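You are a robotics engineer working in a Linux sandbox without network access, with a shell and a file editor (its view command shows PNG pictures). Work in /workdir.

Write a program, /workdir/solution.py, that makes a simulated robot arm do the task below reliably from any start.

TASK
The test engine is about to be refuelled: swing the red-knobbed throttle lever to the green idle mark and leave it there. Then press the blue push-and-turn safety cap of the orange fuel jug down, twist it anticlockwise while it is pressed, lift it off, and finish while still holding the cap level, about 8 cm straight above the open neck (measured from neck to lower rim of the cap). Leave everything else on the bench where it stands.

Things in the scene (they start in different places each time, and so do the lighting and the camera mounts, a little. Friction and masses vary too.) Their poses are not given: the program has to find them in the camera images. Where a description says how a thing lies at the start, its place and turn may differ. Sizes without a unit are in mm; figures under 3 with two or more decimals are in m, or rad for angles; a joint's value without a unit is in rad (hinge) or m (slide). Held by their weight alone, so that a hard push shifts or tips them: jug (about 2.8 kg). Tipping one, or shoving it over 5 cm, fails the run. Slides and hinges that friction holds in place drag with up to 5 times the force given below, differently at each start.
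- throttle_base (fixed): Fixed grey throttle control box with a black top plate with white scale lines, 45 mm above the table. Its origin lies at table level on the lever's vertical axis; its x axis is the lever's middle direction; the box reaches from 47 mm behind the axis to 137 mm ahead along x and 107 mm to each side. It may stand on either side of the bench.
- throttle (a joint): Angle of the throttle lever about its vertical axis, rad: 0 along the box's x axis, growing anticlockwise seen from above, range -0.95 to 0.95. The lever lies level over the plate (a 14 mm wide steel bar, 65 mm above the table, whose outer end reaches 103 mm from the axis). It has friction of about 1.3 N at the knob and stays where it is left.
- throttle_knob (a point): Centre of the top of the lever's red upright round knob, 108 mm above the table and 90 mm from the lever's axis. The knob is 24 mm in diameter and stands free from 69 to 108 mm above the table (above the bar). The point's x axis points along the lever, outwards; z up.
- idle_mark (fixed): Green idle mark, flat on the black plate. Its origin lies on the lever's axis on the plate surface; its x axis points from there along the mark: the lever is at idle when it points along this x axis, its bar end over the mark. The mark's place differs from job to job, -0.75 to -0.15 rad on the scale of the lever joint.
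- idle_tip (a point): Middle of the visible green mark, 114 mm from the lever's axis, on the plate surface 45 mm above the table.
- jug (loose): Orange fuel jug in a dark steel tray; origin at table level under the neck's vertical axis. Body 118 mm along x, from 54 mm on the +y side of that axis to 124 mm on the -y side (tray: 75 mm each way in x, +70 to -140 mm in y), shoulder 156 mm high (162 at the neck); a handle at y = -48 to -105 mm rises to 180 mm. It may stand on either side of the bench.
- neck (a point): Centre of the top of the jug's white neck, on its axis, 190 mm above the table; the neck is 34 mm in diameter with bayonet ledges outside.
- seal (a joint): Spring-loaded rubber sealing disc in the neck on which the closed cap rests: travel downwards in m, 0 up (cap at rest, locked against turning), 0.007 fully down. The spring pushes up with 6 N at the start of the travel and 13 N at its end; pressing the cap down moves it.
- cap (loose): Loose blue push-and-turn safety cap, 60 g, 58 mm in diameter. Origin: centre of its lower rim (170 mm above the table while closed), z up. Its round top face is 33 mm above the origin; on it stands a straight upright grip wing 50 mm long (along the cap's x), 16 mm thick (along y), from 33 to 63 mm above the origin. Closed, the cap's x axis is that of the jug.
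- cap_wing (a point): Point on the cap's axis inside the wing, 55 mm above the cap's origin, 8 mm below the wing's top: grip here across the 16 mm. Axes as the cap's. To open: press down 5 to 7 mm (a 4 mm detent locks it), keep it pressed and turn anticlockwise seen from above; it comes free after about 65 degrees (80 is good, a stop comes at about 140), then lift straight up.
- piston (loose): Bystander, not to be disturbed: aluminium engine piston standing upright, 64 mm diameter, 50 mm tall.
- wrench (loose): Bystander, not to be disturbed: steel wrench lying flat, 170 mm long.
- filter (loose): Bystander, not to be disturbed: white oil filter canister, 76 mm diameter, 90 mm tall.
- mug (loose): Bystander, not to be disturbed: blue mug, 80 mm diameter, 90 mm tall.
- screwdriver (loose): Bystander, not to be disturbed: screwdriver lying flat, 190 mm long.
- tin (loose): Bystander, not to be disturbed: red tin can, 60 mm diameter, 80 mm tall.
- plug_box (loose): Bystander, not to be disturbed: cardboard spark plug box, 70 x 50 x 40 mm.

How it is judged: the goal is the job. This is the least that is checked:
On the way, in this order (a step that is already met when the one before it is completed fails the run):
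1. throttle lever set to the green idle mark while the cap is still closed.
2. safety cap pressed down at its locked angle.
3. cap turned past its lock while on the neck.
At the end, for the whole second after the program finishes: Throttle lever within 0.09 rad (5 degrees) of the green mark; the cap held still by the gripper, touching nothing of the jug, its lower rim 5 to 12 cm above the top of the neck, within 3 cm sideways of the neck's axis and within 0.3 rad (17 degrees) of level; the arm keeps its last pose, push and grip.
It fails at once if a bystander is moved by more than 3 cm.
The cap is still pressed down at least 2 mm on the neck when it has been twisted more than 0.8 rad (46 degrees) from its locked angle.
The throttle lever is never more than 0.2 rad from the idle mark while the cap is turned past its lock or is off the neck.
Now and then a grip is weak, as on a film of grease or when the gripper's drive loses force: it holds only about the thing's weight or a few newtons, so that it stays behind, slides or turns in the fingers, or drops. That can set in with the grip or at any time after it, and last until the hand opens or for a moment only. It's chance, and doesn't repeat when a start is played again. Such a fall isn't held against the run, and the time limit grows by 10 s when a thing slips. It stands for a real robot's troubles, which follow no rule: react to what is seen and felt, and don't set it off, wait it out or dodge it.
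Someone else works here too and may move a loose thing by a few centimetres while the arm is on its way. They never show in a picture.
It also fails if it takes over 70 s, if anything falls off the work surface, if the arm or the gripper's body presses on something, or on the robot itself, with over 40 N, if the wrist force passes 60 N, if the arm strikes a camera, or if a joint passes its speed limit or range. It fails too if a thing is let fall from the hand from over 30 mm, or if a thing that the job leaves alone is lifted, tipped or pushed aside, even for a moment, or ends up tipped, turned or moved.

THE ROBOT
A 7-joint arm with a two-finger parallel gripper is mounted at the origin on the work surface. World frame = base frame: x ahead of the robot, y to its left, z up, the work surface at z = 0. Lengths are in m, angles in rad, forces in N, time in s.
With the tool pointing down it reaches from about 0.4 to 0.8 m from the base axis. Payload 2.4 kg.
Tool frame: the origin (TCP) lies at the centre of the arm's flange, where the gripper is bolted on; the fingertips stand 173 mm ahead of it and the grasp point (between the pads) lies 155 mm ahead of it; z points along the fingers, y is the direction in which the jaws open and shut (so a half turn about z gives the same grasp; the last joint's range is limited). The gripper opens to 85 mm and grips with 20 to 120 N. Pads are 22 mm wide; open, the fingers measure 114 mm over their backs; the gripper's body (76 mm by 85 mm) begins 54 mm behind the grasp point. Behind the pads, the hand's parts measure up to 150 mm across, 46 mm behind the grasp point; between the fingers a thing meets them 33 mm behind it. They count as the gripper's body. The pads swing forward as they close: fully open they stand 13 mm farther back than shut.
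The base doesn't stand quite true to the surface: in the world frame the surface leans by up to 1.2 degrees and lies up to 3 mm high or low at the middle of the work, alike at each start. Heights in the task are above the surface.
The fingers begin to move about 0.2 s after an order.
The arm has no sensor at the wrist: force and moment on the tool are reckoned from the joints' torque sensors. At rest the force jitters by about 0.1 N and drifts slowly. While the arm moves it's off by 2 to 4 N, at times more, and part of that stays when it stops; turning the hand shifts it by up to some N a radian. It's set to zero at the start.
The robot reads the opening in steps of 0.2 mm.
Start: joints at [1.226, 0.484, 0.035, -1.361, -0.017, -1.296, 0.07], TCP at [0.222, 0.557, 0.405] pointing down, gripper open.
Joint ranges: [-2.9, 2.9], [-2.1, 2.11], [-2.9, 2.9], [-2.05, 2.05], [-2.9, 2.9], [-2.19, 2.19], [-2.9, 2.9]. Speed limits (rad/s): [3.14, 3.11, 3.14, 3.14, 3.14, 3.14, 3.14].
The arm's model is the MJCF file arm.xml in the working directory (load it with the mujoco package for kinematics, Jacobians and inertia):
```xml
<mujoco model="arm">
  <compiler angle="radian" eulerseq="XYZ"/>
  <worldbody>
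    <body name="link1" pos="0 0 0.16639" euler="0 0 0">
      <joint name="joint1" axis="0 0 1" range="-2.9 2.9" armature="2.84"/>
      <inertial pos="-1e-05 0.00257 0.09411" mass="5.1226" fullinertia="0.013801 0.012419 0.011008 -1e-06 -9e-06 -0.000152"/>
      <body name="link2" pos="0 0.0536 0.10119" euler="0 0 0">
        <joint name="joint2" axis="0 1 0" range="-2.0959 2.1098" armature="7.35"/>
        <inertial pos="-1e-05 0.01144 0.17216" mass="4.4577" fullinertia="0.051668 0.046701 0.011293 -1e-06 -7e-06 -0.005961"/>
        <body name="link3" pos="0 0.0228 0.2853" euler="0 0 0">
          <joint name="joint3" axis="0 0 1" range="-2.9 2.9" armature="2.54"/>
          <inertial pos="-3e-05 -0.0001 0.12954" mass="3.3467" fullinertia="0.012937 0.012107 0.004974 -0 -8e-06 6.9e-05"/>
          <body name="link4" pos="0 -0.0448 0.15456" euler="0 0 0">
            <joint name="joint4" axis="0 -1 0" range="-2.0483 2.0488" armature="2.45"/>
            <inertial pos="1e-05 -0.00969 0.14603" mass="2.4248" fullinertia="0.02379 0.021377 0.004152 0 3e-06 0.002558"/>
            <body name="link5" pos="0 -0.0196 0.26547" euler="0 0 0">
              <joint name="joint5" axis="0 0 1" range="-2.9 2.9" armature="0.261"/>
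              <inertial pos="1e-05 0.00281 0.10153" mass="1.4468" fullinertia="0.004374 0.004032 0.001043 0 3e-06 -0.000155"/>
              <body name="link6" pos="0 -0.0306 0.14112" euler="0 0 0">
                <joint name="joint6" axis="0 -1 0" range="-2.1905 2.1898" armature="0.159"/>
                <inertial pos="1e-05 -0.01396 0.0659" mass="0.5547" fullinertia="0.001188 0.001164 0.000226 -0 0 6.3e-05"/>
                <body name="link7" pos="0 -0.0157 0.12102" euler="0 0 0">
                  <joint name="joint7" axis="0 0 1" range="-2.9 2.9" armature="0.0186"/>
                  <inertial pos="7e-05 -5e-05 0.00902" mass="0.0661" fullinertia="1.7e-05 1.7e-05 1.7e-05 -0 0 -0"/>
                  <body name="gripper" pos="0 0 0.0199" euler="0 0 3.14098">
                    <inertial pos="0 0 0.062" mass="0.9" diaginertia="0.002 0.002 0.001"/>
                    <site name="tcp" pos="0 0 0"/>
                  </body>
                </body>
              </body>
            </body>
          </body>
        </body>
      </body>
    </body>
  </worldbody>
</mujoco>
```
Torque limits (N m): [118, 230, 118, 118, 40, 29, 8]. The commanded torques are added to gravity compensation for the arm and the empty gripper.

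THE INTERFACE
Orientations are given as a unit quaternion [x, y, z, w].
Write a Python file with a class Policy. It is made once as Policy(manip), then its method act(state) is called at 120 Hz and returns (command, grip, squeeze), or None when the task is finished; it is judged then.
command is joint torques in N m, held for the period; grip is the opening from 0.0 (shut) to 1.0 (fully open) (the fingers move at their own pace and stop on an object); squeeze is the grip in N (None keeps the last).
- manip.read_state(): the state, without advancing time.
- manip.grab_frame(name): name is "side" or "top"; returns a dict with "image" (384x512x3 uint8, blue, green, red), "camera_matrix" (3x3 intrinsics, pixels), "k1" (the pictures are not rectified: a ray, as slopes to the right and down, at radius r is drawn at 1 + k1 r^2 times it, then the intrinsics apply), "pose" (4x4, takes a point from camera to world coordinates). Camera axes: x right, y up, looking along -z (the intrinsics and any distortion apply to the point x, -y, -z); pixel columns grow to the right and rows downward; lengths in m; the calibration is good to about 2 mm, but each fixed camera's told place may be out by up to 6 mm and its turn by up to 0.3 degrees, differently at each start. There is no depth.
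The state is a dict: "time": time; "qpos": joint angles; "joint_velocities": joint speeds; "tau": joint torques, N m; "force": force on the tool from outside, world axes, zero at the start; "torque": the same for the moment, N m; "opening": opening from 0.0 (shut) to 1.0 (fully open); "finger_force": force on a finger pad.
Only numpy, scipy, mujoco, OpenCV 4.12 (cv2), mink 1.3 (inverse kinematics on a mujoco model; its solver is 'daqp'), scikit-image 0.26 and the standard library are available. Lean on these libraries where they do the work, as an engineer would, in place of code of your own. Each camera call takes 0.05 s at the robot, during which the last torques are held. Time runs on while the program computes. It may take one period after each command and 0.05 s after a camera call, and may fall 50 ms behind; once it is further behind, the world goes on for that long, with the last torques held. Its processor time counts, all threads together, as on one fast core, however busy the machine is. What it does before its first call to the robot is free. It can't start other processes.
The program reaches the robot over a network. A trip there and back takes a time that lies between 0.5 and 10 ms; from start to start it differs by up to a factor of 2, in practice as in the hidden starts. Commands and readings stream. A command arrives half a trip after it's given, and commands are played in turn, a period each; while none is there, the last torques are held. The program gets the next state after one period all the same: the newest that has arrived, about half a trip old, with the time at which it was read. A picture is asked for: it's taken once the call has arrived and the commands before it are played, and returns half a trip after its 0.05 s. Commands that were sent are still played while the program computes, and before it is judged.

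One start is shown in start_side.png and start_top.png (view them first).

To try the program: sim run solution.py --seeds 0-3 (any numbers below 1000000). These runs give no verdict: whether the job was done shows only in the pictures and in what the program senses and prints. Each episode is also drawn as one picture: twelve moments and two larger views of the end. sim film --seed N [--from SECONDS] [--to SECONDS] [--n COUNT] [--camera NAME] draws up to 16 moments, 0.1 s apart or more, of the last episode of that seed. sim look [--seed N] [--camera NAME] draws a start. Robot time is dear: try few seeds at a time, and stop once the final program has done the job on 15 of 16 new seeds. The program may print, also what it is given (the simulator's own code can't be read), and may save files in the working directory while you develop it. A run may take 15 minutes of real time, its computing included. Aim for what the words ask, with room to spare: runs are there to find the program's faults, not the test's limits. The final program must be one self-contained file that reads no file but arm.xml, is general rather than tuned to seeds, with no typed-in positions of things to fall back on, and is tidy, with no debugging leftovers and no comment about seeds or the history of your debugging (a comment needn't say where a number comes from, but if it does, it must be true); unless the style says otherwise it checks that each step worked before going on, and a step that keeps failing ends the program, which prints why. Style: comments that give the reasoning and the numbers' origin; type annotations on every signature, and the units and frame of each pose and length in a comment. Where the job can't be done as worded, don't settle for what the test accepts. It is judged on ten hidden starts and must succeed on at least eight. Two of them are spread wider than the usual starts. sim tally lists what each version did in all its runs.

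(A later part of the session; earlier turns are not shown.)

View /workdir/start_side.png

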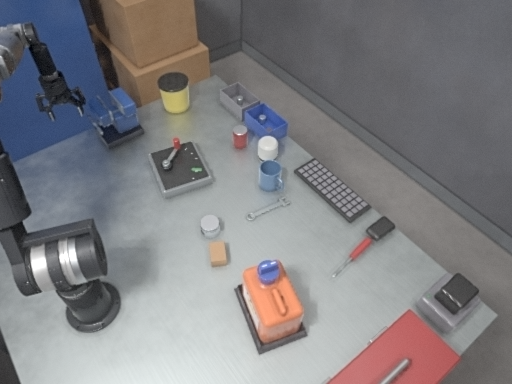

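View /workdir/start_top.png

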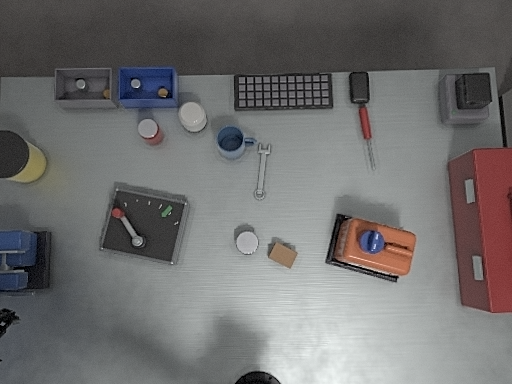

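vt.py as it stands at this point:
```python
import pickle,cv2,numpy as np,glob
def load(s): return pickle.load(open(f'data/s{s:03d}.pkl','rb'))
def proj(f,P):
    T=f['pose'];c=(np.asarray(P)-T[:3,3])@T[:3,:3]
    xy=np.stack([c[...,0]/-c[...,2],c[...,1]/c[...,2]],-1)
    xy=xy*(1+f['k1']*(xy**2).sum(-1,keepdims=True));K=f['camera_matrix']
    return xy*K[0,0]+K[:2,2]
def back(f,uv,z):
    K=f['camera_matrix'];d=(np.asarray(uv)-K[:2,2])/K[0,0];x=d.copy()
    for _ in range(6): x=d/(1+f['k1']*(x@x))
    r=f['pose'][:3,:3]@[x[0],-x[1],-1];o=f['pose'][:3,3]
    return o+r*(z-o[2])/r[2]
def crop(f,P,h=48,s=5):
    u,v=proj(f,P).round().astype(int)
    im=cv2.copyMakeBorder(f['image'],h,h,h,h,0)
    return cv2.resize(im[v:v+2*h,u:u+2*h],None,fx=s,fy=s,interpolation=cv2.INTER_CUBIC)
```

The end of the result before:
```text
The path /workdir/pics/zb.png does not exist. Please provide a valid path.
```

```bash
cd /workdir; python - <<'E'
from vt import *
A=[];B=[]
for s in range(8):
    d=load(s);t=d['top'][0];h=cv2.cvtColor(t['image'],cv2.COLOR_BGR2HSV)
    def big(m):
        n,l,st,c=cv2.connectedComponentsWithStats(m);return c[1+st[1:,4].argmax()]
    I=t['image'].astype(float);G=I[...,1]-np.maximum(I[...,0],I[...,2])
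    g=back(t,big((G>G.max()*.6).astype('uint8')),.045)+[-.06,.02,0]
    j=back(t,big(cv2.inRange(h,(6,120,80),(16,255,255))),.156)+[0,.02,0]
    A+=[crop(t,g,50,5),crop(d['side'][0],g,50,5)];B+=[crop(t,j,50,5),crop(d['side'][0],j,50,5)]
    print(g,j,G.max(),np.std(I-d['top'][1]['image']))
for n,L in(('a',A),('b',B)): cv2.imwrite(f'pics/z{n}.png',np.vstack([np.hstack(L[i:i+4]) for i in range(0,16,4)]))
E
```

View /workdir/pics/za.png

View /workdir/pics/zb.png

```text
[0.47051067 0.29418727 0.045     ] [ 0.38205937 -0.33371217  0.156     ] 25.0 4.200990649768467
[ 0.55029138 -0.18579715  0.045     ] [0.40724088 0.30157209 0.156     ] 35.0 3.279337080540102
[0.548468   0.29254584 0.045     ] [ 0.53071414 -0.32582473  0.156     ] 26.0 3.49150472855072
[ 0.48703536 -0.3718662   0.045     ] [0.39456124 0.30546215 0.156     ] 33.0 3.5508714225439966
[0.49119022 0.16322943 0.045     ] [ 0.52037235 -0.20746448  0.156     ] 35.0 3.3033760486882384
[ 0.47211709 -0.23889734  0.045     ] [0.51378578 0.18748688 0.156     ] 27.0 4.093870392444534
[0.48884875 0.29422271 0.045     ] [ 0.55658935 -0.19442648  0.156     ] 23.0 3.749419717683091
[ 0.56739678 -0.22669215  0.045     ] [0.42096939 0.21858009 0.156     ] 35.0 3.291619953505486
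```

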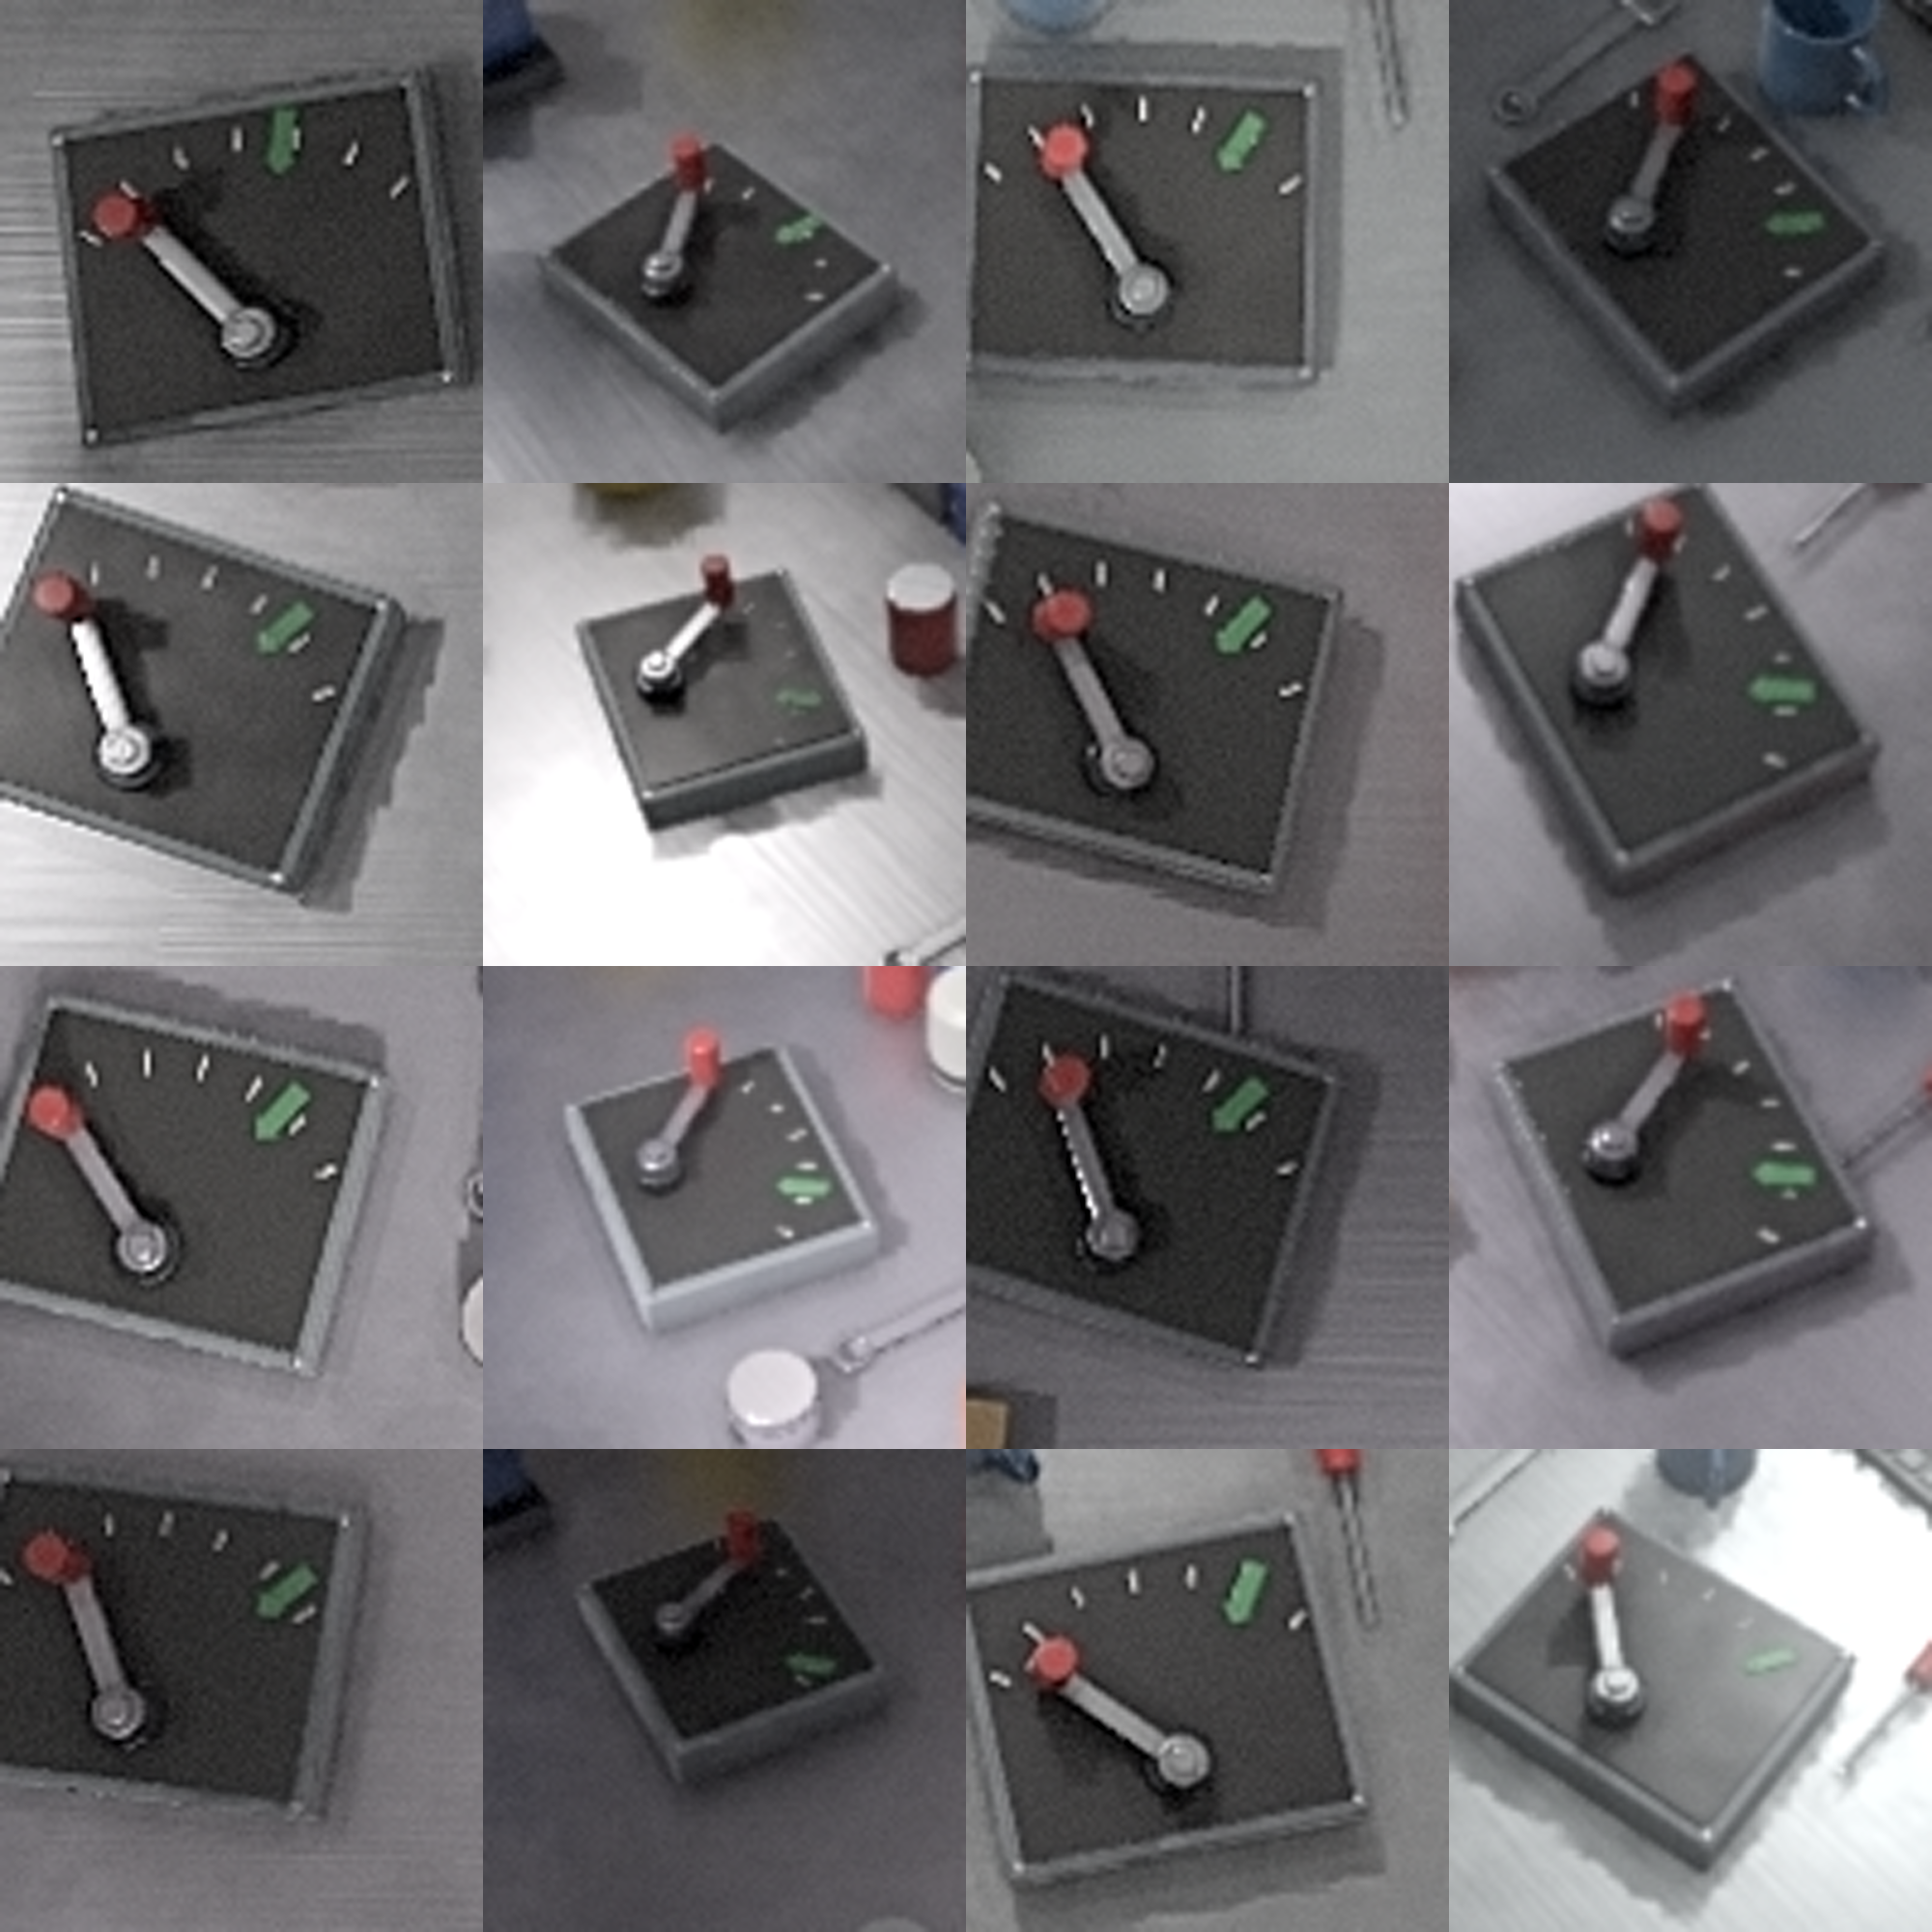

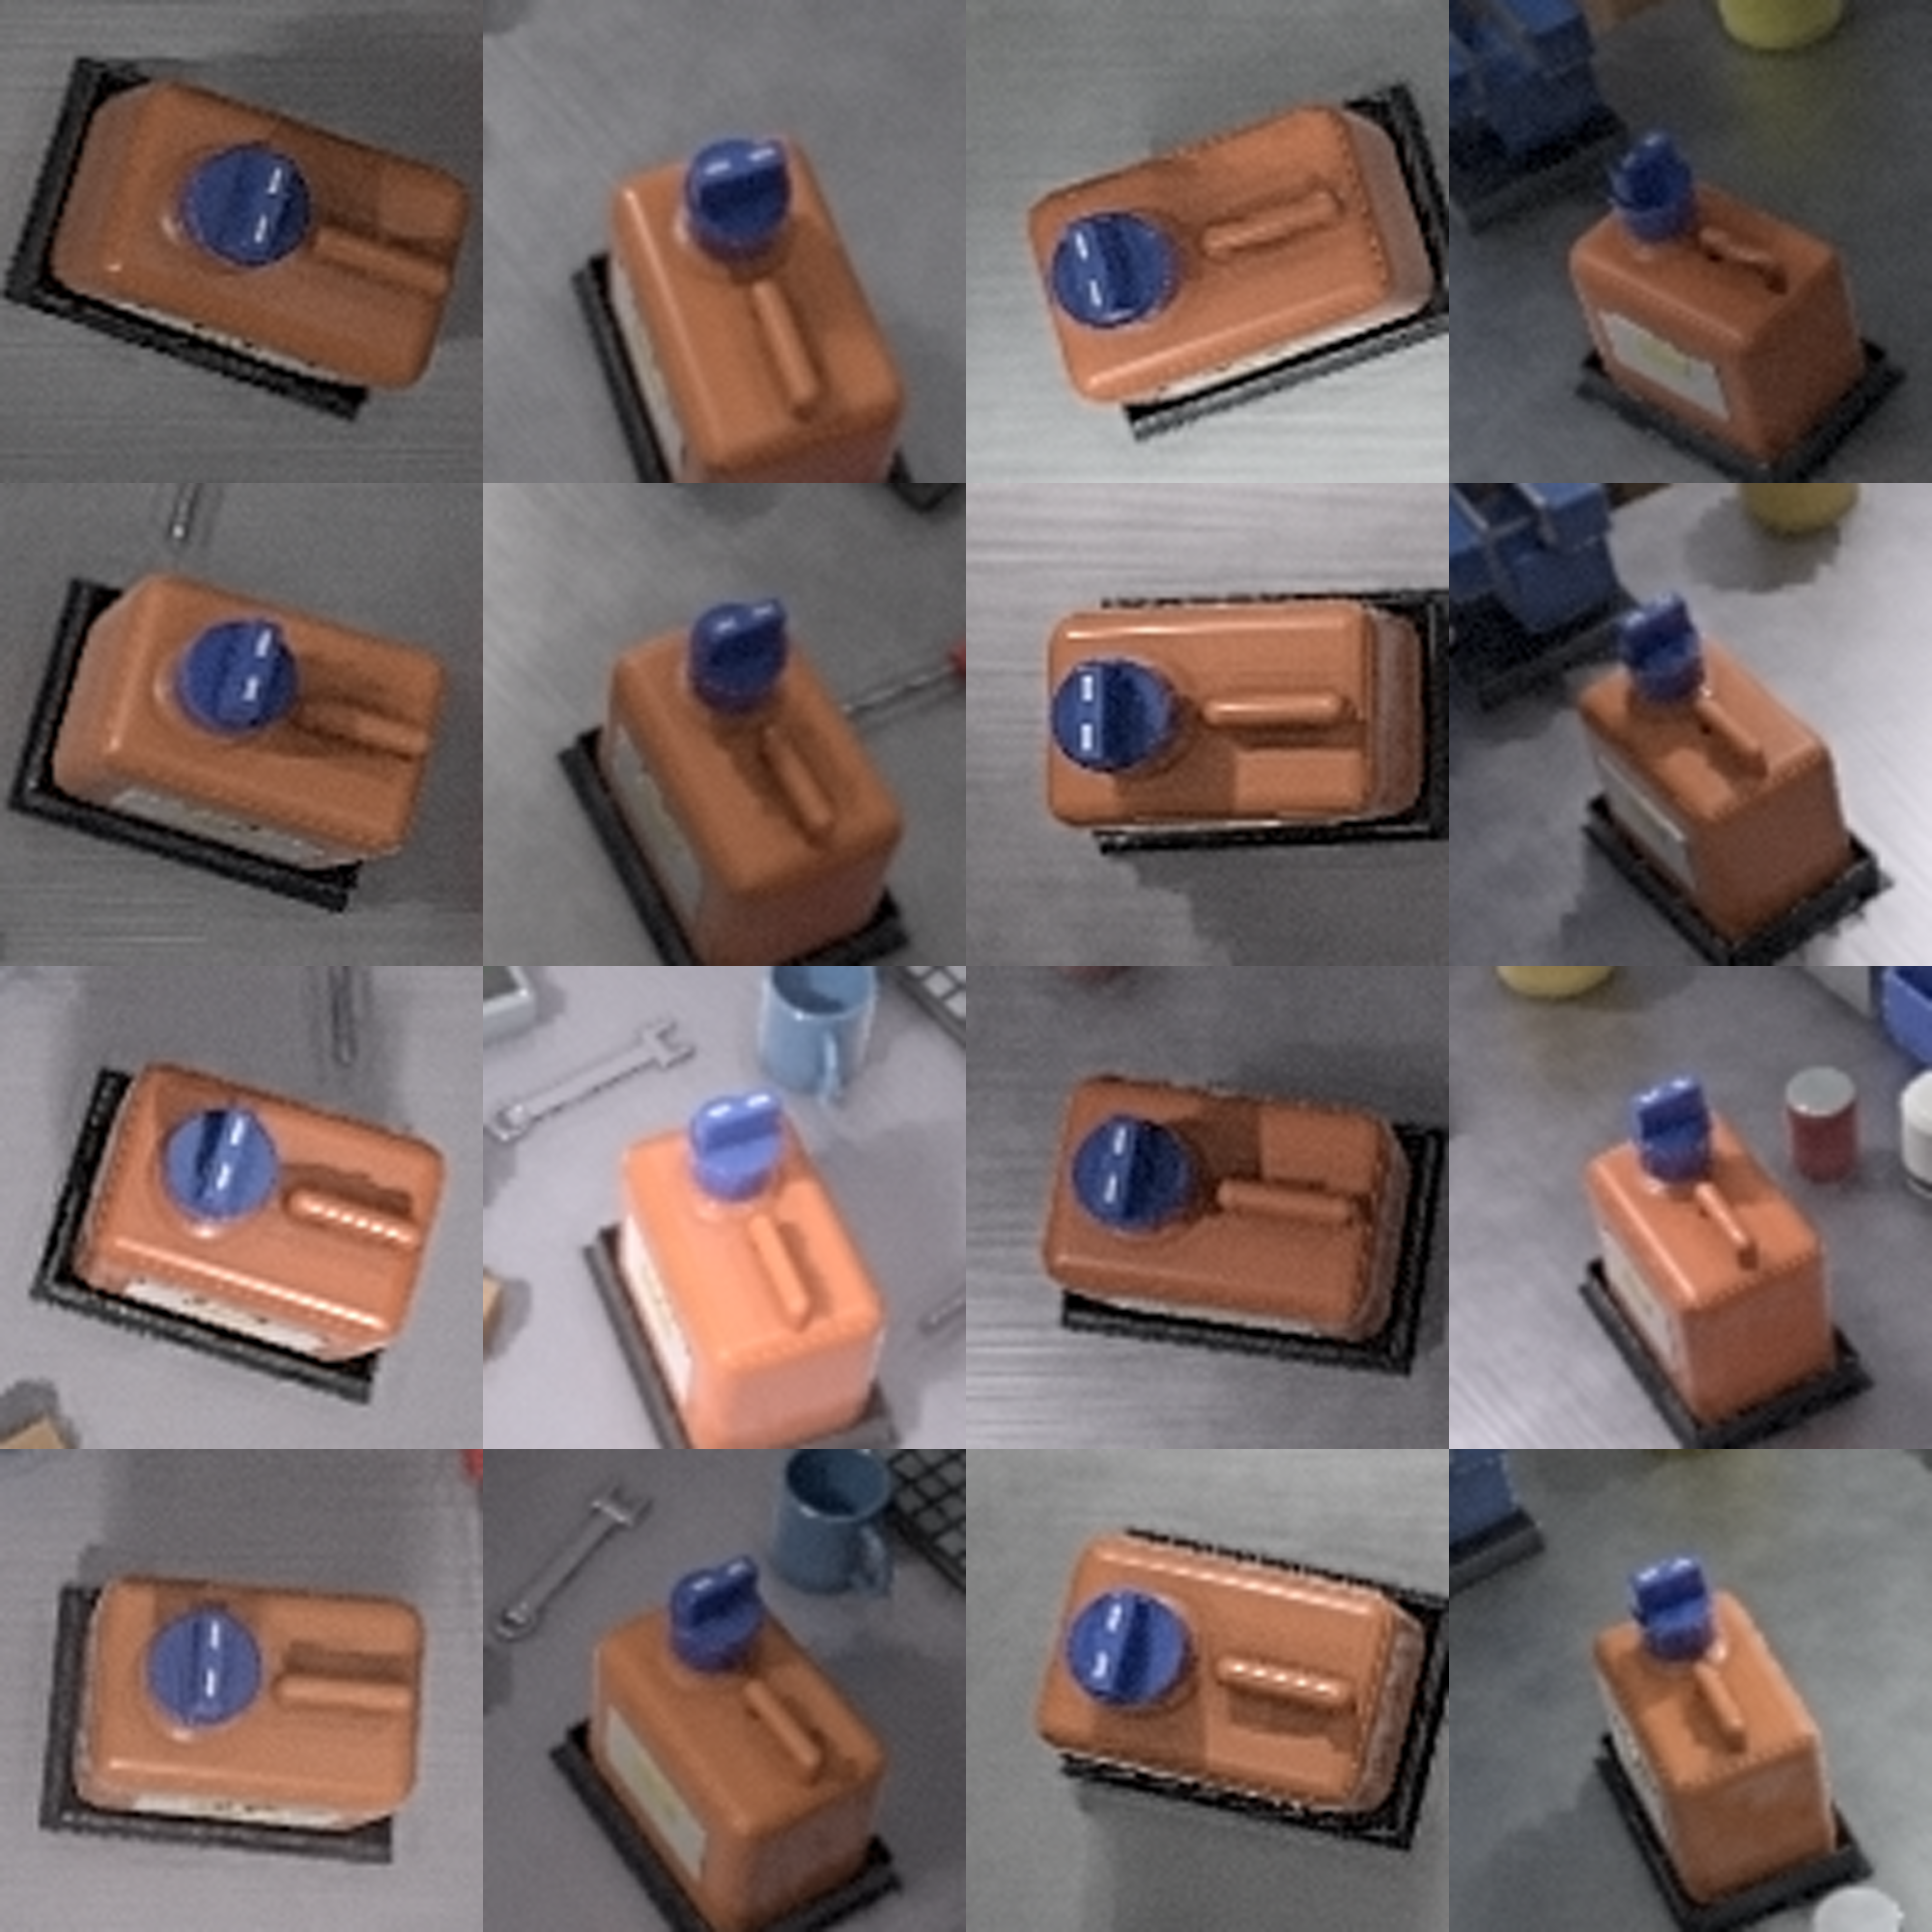

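```bash
cd /workdir; cat > feat.py <<'E'
from vt import *
def feats(im):
    b,g,r=cv2.split(cv2.GaussianBlur(im.astype('f4'),(0,0),.6))
    s=np.maximum(np.maximum(b,g),r)+20
    return dict(blue=(b-np.maximum(r,g))/s, red=(r-g-2*np.abs(g-b))/s, orange=np.minimum(r-b,np.minimum(4*(g-b),2*(r-g)))/s, green=(g-np.maximum(r,b))/s)
if __name__=='__main__':
  rows=[]
  for s,c in((0,'top'),(4,'top'),(10,'side'),(11,'side'),(7,'side')):
    F=feats(load(s)[c][0]['image'])
    rows.append(np.hstack([cv2.applyColorMap(np.clip(f/.6*255,0,255).astype('u1'),cv2.COLORMAP_TURBO) for f in F.values()]))
  cv2.imwrite('pics/f.png',np.vstack(rows))
E
python feat.py
```

View /workdir/pics/f.png

View /workdir/pics/m_top1.png

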